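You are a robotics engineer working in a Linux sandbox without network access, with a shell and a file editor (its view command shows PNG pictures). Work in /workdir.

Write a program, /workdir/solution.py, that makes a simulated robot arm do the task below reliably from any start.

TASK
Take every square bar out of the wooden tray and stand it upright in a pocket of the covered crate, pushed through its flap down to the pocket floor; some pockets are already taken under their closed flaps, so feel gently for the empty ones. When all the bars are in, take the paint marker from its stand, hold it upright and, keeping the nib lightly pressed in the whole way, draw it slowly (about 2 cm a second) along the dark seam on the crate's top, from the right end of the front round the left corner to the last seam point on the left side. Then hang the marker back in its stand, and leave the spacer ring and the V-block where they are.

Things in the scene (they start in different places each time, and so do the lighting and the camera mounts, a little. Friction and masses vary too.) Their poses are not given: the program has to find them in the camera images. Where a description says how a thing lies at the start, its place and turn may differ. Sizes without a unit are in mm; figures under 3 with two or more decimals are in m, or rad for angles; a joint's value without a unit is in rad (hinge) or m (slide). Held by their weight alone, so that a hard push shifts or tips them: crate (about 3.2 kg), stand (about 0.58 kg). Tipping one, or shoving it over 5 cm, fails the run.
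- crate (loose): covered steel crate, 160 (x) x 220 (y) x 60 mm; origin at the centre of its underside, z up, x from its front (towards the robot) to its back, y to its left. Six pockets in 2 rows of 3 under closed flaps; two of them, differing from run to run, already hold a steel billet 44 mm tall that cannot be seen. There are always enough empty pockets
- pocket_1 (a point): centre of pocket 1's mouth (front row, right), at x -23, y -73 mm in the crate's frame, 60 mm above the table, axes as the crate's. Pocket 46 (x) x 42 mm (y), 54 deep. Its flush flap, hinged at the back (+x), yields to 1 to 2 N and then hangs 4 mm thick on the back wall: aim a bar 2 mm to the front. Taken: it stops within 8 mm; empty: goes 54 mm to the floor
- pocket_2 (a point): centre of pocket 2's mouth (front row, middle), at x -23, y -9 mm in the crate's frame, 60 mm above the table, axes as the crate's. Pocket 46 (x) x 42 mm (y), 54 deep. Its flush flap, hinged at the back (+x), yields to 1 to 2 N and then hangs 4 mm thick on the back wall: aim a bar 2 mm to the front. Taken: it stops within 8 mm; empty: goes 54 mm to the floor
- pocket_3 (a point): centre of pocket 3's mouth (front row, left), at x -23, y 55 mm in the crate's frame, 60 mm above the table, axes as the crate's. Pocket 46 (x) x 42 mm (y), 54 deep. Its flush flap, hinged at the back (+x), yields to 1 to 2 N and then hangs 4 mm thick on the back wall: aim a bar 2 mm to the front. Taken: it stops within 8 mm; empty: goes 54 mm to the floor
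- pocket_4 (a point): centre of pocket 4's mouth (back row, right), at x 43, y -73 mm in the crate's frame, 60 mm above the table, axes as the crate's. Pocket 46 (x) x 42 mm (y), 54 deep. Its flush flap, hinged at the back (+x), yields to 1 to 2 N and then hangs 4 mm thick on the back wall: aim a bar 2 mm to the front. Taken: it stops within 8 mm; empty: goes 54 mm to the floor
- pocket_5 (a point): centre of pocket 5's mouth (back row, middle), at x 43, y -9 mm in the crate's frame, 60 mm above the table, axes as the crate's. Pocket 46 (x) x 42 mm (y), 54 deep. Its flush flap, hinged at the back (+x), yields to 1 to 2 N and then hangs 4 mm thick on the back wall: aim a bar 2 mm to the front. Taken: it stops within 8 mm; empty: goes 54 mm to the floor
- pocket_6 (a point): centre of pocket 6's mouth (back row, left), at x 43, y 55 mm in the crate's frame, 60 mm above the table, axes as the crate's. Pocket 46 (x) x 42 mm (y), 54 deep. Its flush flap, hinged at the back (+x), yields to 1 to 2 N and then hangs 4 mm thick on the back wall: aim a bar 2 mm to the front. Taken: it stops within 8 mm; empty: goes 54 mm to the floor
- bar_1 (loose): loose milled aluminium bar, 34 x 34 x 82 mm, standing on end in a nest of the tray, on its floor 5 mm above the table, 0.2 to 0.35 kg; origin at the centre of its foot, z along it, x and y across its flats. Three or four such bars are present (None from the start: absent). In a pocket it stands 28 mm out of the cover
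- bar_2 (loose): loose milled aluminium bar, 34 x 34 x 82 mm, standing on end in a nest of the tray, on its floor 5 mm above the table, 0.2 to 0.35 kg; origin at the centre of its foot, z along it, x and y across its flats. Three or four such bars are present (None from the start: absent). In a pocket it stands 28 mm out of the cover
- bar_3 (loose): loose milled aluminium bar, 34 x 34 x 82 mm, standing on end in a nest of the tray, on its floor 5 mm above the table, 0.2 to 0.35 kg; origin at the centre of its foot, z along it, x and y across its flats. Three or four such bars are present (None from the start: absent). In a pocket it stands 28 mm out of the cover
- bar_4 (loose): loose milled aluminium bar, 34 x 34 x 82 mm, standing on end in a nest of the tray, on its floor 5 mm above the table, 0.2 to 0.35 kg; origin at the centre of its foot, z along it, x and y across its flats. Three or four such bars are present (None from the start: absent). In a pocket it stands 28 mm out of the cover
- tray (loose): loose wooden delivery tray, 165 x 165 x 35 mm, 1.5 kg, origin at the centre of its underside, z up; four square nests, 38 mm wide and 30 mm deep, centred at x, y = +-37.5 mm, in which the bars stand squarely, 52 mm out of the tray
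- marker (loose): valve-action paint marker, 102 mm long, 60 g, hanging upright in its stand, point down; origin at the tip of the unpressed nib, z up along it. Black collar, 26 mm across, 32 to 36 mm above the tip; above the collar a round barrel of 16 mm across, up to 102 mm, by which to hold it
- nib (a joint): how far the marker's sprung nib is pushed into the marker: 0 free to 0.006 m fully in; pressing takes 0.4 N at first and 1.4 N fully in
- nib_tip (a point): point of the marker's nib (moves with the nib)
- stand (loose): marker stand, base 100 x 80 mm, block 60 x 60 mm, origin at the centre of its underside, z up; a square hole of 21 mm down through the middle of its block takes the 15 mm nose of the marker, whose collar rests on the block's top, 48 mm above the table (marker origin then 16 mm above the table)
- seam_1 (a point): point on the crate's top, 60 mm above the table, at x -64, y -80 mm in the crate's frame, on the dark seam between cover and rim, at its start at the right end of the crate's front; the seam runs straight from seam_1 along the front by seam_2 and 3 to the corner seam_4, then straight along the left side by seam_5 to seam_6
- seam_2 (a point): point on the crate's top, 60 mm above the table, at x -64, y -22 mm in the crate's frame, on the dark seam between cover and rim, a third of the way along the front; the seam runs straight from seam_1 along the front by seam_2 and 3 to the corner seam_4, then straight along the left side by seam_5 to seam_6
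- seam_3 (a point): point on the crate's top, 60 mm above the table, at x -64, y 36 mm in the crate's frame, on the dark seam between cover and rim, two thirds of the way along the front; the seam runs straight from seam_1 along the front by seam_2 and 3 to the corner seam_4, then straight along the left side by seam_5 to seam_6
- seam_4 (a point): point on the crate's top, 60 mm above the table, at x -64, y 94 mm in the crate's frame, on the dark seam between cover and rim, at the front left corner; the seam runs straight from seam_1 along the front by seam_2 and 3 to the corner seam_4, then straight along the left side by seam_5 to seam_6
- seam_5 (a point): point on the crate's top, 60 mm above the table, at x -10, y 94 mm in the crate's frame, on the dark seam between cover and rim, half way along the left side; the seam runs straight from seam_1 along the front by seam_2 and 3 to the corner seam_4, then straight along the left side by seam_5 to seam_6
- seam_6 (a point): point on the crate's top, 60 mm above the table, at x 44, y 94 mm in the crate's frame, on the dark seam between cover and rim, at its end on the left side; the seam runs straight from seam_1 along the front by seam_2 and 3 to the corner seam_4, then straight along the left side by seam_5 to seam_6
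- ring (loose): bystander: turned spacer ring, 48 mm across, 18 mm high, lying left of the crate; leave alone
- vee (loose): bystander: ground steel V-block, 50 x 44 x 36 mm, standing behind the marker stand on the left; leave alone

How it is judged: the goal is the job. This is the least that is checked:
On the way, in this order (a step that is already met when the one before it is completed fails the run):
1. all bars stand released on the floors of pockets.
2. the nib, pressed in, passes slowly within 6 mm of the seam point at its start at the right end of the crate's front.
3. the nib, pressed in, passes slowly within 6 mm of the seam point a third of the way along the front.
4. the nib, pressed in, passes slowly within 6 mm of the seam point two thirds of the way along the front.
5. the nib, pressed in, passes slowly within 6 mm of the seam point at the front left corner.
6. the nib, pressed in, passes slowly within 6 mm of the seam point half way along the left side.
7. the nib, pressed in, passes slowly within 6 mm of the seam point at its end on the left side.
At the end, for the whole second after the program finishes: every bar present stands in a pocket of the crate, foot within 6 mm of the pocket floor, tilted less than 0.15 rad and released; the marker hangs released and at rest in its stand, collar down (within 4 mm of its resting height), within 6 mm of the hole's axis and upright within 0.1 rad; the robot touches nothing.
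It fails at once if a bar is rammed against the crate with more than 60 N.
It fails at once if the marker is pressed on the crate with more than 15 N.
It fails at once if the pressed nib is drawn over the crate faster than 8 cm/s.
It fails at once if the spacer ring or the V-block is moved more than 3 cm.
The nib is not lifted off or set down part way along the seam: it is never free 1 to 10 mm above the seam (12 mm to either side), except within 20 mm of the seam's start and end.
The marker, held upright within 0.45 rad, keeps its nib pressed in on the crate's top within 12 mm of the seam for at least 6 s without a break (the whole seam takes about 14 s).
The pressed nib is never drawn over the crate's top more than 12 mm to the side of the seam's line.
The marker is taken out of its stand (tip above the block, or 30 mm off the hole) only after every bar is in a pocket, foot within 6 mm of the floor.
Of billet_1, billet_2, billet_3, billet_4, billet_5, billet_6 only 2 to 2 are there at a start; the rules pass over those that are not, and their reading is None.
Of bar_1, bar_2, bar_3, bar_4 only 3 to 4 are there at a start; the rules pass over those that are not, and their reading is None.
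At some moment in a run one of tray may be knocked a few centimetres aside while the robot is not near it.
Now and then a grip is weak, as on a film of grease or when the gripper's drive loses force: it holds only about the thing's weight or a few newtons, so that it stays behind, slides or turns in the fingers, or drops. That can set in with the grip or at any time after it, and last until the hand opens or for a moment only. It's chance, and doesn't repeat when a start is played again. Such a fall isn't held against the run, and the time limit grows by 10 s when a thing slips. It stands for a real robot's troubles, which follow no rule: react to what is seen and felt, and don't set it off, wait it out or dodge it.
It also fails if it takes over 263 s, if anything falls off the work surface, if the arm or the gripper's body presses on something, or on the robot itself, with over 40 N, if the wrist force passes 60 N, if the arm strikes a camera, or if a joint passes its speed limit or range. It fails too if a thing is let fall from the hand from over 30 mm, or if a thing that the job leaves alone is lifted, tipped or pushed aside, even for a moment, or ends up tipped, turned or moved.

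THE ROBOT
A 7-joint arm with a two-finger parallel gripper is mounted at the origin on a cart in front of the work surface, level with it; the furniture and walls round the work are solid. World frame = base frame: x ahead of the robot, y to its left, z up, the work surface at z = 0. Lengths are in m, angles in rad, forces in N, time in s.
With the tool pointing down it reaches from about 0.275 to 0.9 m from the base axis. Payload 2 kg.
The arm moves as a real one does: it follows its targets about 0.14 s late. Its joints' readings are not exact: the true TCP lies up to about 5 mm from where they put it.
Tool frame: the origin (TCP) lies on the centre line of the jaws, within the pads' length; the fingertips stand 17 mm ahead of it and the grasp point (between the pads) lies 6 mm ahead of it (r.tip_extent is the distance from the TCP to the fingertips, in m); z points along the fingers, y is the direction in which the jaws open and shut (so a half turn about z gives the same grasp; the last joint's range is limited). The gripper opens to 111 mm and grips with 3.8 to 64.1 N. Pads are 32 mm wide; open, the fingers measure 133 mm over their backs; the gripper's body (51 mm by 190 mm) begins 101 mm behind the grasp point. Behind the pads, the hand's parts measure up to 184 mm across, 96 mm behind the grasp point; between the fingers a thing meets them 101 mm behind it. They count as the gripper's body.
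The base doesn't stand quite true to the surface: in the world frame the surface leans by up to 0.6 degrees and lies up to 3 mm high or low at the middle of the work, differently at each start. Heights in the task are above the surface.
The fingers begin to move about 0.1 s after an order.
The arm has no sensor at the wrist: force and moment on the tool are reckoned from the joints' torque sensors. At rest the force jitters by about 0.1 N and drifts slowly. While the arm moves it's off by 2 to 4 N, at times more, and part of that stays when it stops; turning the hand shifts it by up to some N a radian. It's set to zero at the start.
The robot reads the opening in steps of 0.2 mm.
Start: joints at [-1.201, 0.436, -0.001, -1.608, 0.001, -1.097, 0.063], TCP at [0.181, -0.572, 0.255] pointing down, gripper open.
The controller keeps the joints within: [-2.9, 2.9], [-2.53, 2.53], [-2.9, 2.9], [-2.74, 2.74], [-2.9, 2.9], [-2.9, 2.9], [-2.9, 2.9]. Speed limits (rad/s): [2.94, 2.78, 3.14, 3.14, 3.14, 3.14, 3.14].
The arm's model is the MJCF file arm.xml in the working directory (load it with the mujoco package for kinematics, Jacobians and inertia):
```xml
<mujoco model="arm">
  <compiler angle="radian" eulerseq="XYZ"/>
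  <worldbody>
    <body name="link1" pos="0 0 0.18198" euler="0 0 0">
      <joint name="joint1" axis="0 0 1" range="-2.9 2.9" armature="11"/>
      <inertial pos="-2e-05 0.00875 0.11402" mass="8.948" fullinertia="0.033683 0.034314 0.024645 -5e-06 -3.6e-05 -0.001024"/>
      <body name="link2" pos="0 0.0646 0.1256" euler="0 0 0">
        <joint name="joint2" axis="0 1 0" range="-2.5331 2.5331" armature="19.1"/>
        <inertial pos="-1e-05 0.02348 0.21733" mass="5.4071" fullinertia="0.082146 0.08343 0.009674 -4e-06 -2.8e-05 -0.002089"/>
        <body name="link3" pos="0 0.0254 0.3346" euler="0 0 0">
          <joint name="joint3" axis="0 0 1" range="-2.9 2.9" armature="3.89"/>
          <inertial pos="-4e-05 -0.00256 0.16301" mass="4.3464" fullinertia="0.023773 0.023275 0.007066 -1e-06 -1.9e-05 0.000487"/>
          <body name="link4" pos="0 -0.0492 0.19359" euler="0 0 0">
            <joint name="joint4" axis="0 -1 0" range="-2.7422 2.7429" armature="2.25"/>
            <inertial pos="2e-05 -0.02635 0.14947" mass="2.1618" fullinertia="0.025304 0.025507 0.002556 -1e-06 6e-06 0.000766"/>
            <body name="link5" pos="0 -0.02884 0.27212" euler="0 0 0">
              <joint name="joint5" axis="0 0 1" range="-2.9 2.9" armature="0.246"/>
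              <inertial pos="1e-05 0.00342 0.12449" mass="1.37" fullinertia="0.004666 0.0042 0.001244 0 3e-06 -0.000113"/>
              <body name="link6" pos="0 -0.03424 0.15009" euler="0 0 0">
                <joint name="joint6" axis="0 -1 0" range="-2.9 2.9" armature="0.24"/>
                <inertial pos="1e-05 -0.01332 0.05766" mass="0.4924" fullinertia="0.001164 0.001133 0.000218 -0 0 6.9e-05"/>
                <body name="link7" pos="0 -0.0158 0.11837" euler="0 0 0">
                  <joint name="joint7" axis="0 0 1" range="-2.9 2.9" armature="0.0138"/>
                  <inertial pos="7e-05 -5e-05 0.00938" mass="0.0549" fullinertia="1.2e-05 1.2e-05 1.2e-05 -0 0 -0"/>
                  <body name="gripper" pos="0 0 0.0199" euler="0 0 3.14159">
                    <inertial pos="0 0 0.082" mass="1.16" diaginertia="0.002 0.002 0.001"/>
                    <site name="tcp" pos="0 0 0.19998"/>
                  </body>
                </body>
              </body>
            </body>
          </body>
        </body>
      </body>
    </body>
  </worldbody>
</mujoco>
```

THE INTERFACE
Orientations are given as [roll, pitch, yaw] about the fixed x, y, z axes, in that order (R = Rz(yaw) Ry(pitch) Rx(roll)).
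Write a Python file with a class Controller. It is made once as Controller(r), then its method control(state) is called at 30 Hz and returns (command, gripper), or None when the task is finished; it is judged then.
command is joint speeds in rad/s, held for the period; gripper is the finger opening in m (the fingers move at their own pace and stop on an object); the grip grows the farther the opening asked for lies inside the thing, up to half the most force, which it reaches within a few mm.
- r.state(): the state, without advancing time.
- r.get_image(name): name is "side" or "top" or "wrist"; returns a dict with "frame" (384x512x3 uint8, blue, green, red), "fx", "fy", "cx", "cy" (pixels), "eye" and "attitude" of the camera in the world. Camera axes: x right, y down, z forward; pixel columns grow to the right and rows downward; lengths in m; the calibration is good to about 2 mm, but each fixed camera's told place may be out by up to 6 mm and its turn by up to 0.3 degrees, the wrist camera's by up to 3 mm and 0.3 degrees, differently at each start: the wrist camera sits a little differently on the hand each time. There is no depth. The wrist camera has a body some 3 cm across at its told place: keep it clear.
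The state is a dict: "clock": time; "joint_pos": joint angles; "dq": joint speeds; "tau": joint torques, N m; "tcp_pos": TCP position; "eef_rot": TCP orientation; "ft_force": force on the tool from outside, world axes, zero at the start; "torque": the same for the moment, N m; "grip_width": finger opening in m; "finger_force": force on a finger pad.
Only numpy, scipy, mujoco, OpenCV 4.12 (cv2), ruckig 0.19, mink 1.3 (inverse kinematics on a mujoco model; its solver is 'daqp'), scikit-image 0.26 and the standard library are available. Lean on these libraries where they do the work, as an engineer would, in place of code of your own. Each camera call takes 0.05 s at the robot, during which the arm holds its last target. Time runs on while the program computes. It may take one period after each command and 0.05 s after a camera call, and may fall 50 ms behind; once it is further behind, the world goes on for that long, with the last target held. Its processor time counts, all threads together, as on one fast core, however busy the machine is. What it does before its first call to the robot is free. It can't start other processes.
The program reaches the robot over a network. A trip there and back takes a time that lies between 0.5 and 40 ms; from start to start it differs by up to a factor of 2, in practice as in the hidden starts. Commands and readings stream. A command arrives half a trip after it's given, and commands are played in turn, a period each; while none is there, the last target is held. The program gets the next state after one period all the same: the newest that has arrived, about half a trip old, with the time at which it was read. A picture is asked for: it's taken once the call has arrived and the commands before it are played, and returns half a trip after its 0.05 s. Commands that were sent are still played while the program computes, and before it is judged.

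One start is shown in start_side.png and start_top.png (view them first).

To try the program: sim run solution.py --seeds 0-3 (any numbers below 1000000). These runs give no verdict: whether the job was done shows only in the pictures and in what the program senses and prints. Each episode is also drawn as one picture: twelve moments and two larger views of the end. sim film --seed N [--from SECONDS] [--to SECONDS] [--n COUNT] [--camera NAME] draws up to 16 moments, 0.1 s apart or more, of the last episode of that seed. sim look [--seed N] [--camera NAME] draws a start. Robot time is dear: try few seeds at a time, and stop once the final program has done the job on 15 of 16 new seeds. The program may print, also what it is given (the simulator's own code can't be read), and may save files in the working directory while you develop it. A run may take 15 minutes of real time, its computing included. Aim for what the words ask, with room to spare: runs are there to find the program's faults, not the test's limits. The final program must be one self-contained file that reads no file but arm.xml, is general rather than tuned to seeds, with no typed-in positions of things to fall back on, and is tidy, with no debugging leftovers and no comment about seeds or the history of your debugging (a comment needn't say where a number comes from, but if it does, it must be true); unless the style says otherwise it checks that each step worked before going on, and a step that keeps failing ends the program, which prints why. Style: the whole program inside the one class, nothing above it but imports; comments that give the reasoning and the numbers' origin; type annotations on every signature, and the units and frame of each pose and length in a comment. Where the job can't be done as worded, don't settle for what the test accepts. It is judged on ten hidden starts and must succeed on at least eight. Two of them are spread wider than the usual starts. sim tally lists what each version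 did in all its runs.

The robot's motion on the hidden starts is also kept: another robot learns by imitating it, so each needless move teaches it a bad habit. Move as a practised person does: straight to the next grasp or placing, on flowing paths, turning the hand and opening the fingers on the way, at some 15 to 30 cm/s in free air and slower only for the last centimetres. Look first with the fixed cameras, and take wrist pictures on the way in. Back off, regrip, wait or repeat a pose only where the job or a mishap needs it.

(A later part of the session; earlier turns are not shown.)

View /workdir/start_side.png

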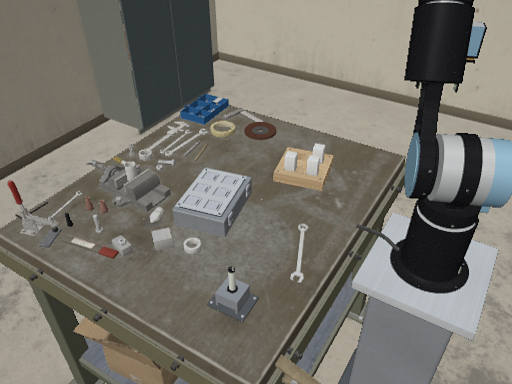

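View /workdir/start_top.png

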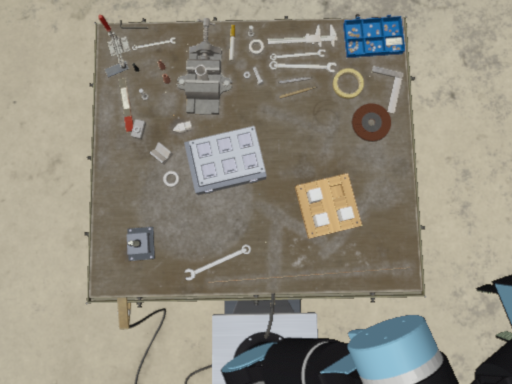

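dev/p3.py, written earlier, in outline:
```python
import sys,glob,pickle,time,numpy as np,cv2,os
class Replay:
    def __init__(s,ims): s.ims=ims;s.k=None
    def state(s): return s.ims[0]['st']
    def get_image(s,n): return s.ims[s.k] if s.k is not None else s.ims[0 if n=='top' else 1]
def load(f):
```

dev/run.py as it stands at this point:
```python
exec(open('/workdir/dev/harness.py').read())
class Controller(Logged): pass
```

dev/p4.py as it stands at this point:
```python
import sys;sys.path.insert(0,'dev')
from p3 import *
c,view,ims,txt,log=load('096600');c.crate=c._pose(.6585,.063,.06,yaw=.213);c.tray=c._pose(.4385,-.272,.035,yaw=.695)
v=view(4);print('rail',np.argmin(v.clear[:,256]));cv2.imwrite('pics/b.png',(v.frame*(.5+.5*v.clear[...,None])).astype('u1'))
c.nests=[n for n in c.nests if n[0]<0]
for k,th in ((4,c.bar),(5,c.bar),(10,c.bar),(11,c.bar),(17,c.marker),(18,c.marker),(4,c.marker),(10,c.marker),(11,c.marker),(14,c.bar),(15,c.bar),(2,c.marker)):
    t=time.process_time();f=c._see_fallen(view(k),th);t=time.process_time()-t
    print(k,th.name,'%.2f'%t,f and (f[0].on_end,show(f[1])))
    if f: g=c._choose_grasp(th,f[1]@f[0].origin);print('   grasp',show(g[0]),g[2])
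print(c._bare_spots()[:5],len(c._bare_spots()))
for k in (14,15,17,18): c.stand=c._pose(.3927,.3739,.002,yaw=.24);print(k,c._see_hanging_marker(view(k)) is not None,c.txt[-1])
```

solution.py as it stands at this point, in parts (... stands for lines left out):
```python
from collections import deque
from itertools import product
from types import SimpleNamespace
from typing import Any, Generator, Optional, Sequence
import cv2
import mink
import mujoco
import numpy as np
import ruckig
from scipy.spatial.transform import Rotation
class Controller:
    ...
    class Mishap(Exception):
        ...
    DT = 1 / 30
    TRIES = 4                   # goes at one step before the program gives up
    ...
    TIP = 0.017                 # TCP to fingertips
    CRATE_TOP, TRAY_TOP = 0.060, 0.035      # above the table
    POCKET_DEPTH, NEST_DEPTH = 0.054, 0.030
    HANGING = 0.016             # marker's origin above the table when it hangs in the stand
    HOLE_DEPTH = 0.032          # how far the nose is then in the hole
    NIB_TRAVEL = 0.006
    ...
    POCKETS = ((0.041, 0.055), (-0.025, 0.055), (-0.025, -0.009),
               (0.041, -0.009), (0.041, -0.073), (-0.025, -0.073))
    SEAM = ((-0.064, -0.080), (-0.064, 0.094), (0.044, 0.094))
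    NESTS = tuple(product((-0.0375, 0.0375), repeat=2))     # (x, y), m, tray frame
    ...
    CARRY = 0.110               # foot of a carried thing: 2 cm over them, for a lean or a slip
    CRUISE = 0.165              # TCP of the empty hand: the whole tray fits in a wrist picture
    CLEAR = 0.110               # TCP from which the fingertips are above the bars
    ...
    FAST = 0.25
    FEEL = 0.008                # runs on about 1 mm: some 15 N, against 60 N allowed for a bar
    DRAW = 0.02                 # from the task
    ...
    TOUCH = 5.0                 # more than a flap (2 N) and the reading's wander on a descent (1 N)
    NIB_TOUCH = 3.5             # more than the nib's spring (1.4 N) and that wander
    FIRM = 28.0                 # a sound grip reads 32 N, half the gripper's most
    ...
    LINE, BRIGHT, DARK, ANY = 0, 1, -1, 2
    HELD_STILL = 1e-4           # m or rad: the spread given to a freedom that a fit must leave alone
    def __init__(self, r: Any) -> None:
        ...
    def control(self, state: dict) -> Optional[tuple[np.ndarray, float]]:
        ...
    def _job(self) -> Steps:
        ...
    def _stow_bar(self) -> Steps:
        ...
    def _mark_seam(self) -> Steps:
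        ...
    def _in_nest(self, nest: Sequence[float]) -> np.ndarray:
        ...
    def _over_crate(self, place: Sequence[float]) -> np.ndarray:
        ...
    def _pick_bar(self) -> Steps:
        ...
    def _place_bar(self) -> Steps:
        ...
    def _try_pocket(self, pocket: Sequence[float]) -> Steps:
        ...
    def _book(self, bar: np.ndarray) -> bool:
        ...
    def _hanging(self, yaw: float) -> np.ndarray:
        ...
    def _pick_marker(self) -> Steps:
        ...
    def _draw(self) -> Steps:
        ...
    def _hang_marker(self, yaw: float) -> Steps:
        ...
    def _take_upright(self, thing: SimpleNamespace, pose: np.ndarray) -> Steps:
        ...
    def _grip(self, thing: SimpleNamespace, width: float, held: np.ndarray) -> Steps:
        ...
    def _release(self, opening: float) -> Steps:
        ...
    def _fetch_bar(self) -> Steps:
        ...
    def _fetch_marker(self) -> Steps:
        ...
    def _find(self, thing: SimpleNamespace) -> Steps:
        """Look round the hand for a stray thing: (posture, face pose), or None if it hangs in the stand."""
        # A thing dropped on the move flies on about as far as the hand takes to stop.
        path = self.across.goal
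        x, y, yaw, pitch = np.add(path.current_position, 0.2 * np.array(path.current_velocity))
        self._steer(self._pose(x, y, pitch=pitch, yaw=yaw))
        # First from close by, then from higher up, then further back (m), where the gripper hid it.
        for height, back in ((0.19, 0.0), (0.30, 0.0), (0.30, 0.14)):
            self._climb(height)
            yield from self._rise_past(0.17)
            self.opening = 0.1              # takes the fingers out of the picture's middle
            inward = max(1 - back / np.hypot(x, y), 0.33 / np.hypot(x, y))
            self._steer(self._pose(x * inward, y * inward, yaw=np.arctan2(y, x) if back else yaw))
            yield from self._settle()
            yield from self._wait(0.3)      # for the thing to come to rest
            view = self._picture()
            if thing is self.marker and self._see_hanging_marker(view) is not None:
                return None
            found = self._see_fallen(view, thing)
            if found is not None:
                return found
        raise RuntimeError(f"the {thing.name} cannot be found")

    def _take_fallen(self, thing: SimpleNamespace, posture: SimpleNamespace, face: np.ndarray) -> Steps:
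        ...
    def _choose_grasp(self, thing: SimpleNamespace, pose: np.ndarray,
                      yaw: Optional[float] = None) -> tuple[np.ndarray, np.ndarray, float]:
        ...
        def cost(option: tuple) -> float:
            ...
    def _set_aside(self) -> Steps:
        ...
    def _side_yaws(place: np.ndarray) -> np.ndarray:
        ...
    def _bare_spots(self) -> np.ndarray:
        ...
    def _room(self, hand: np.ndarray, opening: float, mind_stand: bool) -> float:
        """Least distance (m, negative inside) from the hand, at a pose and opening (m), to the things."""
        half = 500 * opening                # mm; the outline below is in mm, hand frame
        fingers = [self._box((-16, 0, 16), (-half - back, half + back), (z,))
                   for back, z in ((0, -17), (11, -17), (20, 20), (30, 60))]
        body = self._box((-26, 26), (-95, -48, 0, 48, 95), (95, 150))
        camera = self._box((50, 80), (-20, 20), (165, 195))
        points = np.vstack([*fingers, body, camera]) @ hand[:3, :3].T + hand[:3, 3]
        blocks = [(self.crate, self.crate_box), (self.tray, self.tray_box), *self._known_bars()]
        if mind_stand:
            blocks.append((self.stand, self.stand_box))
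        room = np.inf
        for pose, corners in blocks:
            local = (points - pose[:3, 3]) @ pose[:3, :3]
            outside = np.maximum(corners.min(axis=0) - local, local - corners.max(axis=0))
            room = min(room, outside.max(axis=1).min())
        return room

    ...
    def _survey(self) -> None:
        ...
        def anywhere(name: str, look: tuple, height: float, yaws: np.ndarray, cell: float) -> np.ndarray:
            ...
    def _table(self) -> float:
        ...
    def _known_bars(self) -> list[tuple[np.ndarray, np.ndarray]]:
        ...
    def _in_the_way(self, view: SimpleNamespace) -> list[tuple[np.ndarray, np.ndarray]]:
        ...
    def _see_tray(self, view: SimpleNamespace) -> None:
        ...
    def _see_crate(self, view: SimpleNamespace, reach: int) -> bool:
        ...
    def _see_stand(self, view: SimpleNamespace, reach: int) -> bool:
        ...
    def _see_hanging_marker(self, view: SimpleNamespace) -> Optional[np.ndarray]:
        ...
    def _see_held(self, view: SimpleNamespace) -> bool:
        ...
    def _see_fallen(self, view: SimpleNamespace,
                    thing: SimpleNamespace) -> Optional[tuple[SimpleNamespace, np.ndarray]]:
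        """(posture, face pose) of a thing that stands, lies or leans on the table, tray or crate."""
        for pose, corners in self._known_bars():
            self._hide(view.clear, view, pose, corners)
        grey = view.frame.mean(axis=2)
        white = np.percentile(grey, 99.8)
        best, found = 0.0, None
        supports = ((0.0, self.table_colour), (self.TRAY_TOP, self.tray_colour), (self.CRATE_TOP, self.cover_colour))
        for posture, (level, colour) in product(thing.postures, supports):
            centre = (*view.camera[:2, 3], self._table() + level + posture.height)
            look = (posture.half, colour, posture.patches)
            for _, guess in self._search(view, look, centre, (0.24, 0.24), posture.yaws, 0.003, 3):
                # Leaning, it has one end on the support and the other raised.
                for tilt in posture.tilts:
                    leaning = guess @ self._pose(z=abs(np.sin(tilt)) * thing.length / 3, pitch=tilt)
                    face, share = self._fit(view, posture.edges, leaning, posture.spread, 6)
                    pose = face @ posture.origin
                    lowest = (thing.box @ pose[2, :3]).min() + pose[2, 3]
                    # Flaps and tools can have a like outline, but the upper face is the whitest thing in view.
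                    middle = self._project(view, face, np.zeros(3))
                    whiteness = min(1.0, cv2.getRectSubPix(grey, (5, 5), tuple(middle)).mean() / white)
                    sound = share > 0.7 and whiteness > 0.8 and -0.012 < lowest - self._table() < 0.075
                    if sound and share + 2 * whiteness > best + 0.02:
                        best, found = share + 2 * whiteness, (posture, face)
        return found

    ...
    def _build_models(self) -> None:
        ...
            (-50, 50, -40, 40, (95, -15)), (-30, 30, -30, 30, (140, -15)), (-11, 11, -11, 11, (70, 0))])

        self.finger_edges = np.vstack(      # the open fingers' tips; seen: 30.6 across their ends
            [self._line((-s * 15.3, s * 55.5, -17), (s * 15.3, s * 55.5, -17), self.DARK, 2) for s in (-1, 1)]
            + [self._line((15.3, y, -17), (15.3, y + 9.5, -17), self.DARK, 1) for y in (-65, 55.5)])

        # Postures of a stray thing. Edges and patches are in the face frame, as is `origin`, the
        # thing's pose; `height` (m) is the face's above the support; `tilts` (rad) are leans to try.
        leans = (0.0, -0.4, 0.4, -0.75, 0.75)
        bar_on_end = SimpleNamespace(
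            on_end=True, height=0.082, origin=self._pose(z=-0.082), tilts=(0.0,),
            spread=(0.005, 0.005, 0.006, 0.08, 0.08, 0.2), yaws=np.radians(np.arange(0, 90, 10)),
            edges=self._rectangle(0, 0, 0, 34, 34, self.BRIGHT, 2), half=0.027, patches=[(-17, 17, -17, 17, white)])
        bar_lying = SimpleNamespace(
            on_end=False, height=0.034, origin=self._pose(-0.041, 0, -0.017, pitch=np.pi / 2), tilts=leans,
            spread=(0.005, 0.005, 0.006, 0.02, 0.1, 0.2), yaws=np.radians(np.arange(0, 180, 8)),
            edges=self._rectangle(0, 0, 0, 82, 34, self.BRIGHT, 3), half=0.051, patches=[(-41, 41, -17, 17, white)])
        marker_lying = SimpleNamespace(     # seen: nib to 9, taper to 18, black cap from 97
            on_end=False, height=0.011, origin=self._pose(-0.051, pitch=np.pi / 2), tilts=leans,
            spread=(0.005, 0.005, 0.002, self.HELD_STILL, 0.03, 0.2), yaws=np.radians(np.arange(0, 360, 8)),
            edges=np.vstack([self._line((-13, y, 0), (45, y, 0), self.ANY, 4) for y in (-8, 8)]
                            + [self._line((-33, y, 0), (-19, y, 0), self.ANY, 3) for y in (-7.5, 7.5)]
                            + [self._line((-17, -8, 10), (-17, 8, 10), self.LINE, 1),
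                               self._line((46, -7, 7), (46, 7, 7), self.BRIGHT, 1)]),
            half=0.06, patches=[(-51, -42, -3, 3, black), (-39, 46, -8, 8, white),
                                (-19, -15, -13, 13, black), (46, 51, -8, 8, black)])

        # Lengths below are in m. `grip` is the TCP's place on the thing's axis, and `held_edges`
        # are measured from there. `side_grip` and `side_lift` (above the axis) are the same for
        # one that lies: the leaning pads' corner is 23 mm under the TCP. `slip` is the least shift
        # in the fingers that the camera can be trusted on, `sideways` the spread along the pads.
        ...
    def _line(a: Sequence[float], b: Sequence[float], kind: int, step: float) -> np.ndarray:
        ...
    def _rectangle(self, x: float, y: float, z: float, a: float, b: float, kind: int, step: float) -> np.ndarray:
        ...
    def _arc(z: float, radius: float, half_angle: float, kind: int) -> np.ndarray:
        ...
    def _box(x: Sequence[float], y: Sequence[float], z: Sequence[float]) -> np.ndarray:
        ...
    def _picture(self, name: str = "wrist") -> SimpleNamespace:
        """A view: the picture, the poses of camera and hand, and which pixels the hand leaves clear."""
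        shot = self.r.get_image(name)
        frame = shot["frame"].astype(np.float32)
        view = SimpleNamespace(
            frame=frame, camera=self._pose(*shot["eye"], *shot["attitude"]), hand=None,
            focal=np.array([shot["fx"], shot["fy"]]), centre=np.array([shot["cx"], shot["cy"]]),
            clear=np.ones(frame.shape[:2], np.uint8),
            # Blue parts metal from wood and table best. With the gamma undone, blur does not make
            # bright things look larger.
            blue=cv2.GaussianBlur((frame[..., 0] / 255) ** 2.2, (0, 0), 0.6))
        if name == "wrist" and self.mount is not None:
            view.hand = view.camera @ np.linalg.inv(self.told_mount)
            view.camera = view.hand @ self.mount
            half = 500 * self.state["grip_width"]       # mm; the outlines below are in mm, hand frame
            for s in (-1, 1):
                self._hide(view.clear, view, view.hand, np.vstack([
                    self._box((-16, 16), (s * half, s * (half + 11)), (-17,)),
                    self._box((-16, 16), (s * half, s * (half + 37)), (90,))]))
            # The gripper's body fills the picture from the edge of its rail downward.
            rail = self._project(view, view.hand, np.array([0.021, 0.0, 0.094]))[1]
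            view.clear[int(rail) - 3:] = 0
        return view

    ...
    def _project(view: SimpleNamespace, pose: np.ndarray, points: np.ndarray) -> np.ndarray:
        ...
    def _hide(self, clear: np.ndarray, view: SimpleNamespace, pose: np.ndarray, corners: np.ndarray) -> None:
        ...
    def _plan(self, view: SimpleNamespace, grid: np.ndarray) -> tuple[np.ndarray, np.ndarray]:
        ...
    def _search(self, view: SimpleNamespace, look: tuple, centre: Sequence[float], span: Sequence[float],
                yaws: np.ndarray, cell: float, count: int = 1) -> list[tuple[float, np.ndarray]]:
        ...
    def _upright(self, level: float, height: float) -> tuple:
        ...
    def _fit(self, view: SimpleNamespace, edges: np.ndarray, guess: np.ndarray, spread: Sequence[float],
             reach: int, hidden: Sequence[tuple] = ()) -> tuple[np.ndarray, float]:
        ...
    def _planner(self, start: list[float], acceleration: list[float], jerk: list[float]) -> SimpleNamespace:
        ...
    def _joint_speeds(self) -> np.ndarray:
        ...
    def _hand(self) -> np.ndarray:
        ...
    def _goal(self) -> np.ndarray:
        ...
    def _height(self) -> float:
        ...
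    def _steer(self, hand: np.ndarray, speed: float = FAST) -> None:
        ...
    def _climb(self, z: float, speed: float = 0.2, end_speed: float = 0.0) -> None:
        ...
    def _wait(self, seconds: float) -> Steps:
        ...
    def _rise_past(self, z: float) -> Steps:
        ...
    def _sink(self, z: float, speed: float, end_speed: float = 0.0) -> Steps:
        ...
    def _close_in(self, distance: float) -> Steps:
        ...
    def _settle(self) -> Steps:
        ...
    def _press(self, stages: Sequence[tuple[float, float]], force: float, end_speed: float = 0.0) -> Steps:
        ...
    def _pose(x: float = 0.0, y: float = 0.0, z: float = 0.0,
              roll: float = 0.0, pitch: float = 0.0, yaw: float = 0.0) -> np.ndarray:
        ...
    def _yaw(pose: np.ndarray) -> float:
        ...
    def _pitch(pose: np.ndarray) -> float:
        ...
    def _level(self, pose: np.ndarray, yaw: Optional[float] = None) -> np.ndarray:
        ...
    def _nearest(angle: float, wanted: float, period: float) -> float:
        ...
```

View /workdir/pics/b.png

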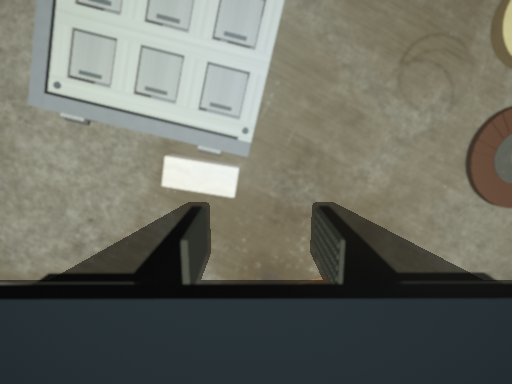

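```bash
cd /workdir; python - <<'E'
s=open('/workdir/solution.py').read()
s=s.replace("""                self._hide(view.clear, view, view.hand, np.vstack([
                    self._box((-16, 16), (s * half, s * (half + 11)), (-17,)),
                    self._box((-16, 16), (s * half, s * (half + 37)), (90,))]))
""","""                self._hide(view.clear, view, view.hand, self._box((-16, 16), (s * half, s * (half + 12)), (-17, 90)))
""").replace("((0, -17), (11, -17), (20, 20), (30, 60))","((0, -17), (11, -17), (13, 20), (16, 60))")
open('/workdir/solution.py','w').write(s)
E
cat > dev/p5.py <<'E'
import sys;sys.path.insert(0,'dev')
from p3 import *
c,view,ims,txt,log=load('096600');c.crate=c._pose(.6585,.063,.06,yaw=.213);c.tray=c._pose(.4385,-.272,.035,yaw=.695)
P=c.marker.postures[0];o=[]
for k in (17,18):
    v=view(k)
    for s,g in c._search(v,(P.half,c.table_colour,P.patches),(*v.camera[:2,3],.011),(.24,.24),P.yaws,.003,3):
        f,q=Base._fit(c,v,P.edges,g,P.spread,6);print(k,s,show(g),show(f),q,cv2.getRectSubPix(v.frame.mean(2),(5,5),tuple(c._project(v,f,np.zeros(3)))).mean(),np.percentile(v.frame.mean(2),99.8))
        if s>.5:
          a=cv2.resize(v.frame.astype('u1'),None,fx=6,fy=6,interpolation=cv2.INTER_CUBIC);p=c._project(v,f,P.edges[:,:3])
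          for q in p: cv2.circle(a,tuple(((q+.5)*6).astype(int)),2,(0,0,255),-1)
          m=(p.mean(0)*6).astype(int);o.append(cv2.getRectSubPix(a,(600,500),tuple(map(float,m))))
cv2.imwrite('pics/b.png',np.hstack(o))
E
python dev/p5.py
```

View /workdir/pics/b.png

```text
17 0.7370783090591431 [508.3 181.8  11.    0.    0.  -56. ] [506.1 181.1   8.3   0.    3.3 -55.7] 0.7121212121212122 228.87282 232.33333
17 0.40862271189689636 [ 700.3   22.8   11.     0.     0.  -160. ] [ 700.8   21.8   11.4    0.    -0.2 -165.7] 0.8571428571428571 222.22475 232.33333
17 0.37567004561424255 [631.3 286.8  11.    0.    0.  120. ] [627.6 288.9  10.1   0.    0.3 116.8] 0.42424242424242425 213.67221 232.33333
18 0.7414308190345764 [507.6 181.9  11.    0.    0.  -56. ] [505.8 182.2   8.6   0.    3.2 -56.1] 0.6818181818181818 223.33908 230.66667
18 0.6796864867210388 [312.6 145.9  11.    0.    0.  112. ] [310.2 144.8  11.2  -0.   -0.  113. ] 0.46153846153846156 207.49223 230.66667
18 0.46936070919036865 [291.6 202.9  11.    0.    0.  -72. ] [290.7 192.   11.5   0.    0.2 -68. ] 0.5428571428571428 207.2434 230.66667
```

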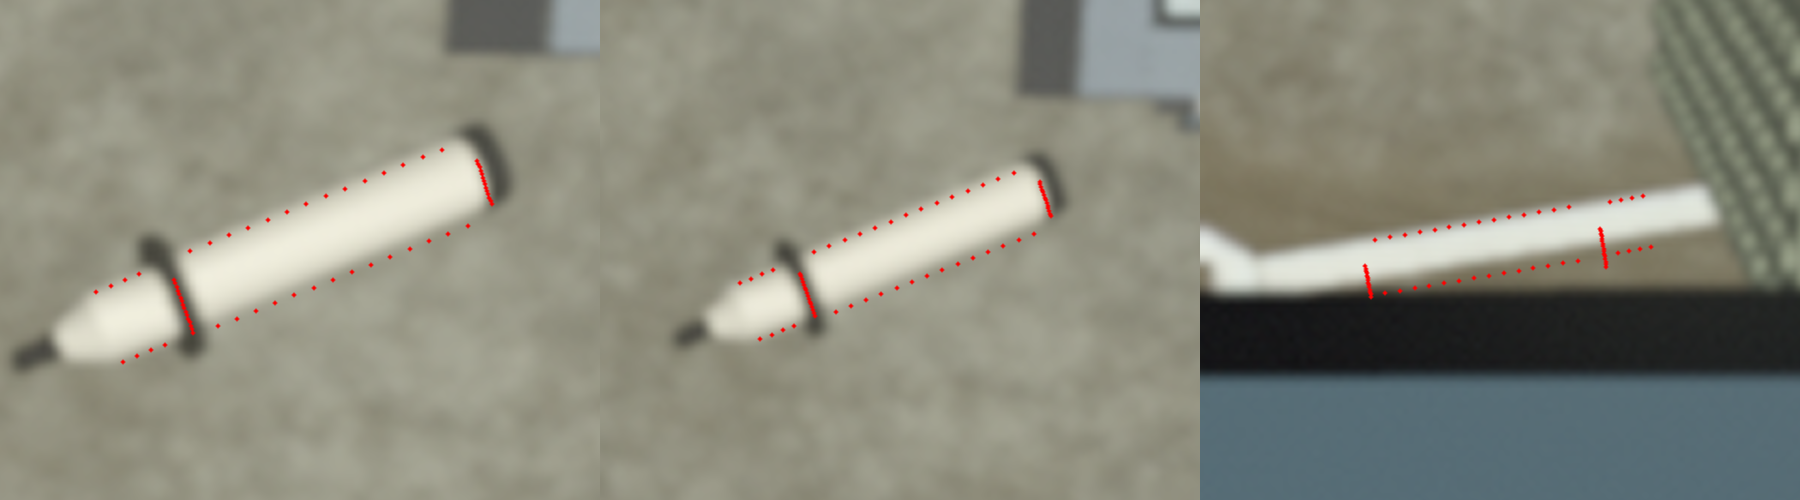

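```bash
cd /workdir; python - <<'E'
s=open('/workdir/solution.py').read()
a=s.index("        marker_lying = SimpleNamespace(");b=s.index("            half=0.06,")
s=s[:a]+"""        # Seen: black nib to 9, taper to 18, black cap from 97, and shading makes the barrel look 14.4
        # wide. On its collar and cap the marker lies 0.07 rad aslant.
        marker_lying = SimpleNamespace(
            on_end=False, height=0.012, origin=self._pose(-0.051, pitch=np.pi / 2), tilts=(0.07, *leans[1:]),
            spread=(0.005, 0.005, 0.002, self.HELD_STILL, 0.02, 0.2), yaws=np.radians(np.arange(0, 360, 8)),
            edges=np.vstack([self._line(a, b, self.BRIGHT, 3) for a, b in (
                ((-13, -7.2, 0), (45, -7.2, 0)), ((45, 7.2, 0), (-13, 7.2, 0)),
                ((-33, -6.8, 0), (-19, -6.8, 0)), ((-19, 6.8, 0), (-33, 6.8, 0)))]
                + [self._line((-17, -8, 10), (-17, 8, 10), self.LINE, 2),
                   self._line((46, -7, 7), (46, 7, 7), self.BRIGHT, 2)]),
            black=np.array([(-46, 0, 0), (-17, 0, 10), (49, 0, 7)]) / 1000,
"""+s[b:]
s=s.replace("on_end=True, height=0.082,","on_end=True, black=(), height=0.082,").replace("on_end=False, height=0.034, origin=self._pose(-0.041, 0, -0.017, pitch=np.pi / 2), tilts=leans,\n            ","on_end=False, black=(), height=0.034, origin=self._pose(-0.041, 0, -0.017, pitch=np.pi / 2),\n            tilts=leans, ")
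s=s.replace("""        # thing's pose; `height` (m) is the face's above the support; `tilts` (rad) are leans to try.
""","""        # thing's pose, and `black`, points (m) that must be dark; `height` (m) is the face's above
        # the support; `tilts` (rad) are leans to try.
""")
a=s.index("                    # Flaps and tools can");b=s.index("        return found\n")
s=s[:a]+"""                    if share < 0.7 or not -0.012 < lowest - self._table() < 0.075:
                        continue
                    # Flaps and tools can have a like outline, but the upper face is the whitest
                    # thing in view, and only the marker has black rings.
                    middle, *blacks = (cv2.getRectSubPix(grey, (5, 5), tuple(self._project(view, face, point))) / white
                                       for point in (np.zeros(3), *posture.black))
                    score = share + 2 * min(1.0, middle.mean())
                    if middle.mean() > 0.8 and all(patch.min() < 0.55 for patch in blacks) and score > best + 0.02:
                        best, found = score, (posture, face)
"""+s[b:]
open('/workdir/solution.py','w').write(s)
E
python dev/p4.py | cut -c1-120; sim run dev/run.py --seeds 9
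```

```text
rail 280
4 bar 0.85 (False, array([560.2, -25.6,  37.7,   0.3,   0.6, 106.2]))
   grasp [560.2 -25.8  32.7   0.    0.   16.2] 0.082
5 bar 0.84 (False, array([560.8, -24.9,  41.5,   0.5,   2.1, 106.6]))
   grasp [560.8 -25.6  36.5   0.    0.   16.5] 0.082
10 bar 0.88 (False, array([558.9, -23.9,  36.1,   0.2,   0.5, 106.7]))
   grasp [558.9 -24.   31.1   0.    0.   16.7] 0.082
11 bar 0.85 (False, array([559.6, -22.6,  39.1,   0.5,  -1.3, 105.9]))
   grasp [559.3 -22.3  34.1   0.    0.   15.9] 0.082
17 marker 0.83 (False, array([507. , 182.4,  11.5,   0.1,   4.8, -54.9]))
   grasp [517.9 166.9  19.9  -0.   34.8 -54.9] 0.016
18 marker 0.80 (False, array([506.7, 183.5,  12.2,   0.1,   4.8, -54.9]))
   grasp [517.6 168.   20.6   0.   34.8 -54.9] 0.016
4 marker 0.85 None
10 marker 0.84 None
11 marker 0.79 None
14 bar 0.47 (False, array([623.9, 118.4,  38.2,  -0. ,   0. ,  12.3]))
   grasp [623.9 118.4  33.2   0.    0.  -77.7] 0.082
15 bar 0.63 None
2 marker 0.64 None
[[ 0.3 -0.4]
 [ 0.3 -0.4]
 [ 0.4 -0.4]
 [ 0.3 -0.4]
 [ 0.3 -0.3]] 567
14 False 17.58 #15 fit ['marker.held_edges'] [392.8 374.1  93.    0.1   0.3  13.9] q=0.49 d=[ 0.1  0.1 -0.   0.1  0.3 -0
15 True 18.00 #16 fit ['marker.held_edges'] [392.8 373.4  93.    0.4   0.9  13.2] q=0.92 d=[-0.1 -0.5  0.   0.4  0.9 -0.
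17 False 22.14 #17 fit ['marker.held_edges'] [391.5 375.7  93.   -0.   -0.4  12.7] q=0.28 d=[-0.8  2.   0.  -0.  -0.4 -0
18 False 23.19 #18 fit ['marker.held_edges'] [392.3 374.2  93.    0.   -0.   12.8] q=0.23 d=[-0.3  0.3  0.   0.  -0.   0
seed 9: ran (82.03 s, 0.23 s of it while the program computed)
  peaks (forces smoothed over 0.04 s; joint_speed as a share of its limit): {'wrist_N': 12.84, 'joint_speed': 0.35}
  printed:
    At 25.0 s a bar is not in its nest.
    At 53.0 s the marker slid in the fingers.
    Done: 4 bars stand in the crate, the seam is drawn, the marker is back.
    /workdir/data/r_217834442.pkl
seed 9 drawn, picture: /workdir/pics/film_20_9.png
1 run
```

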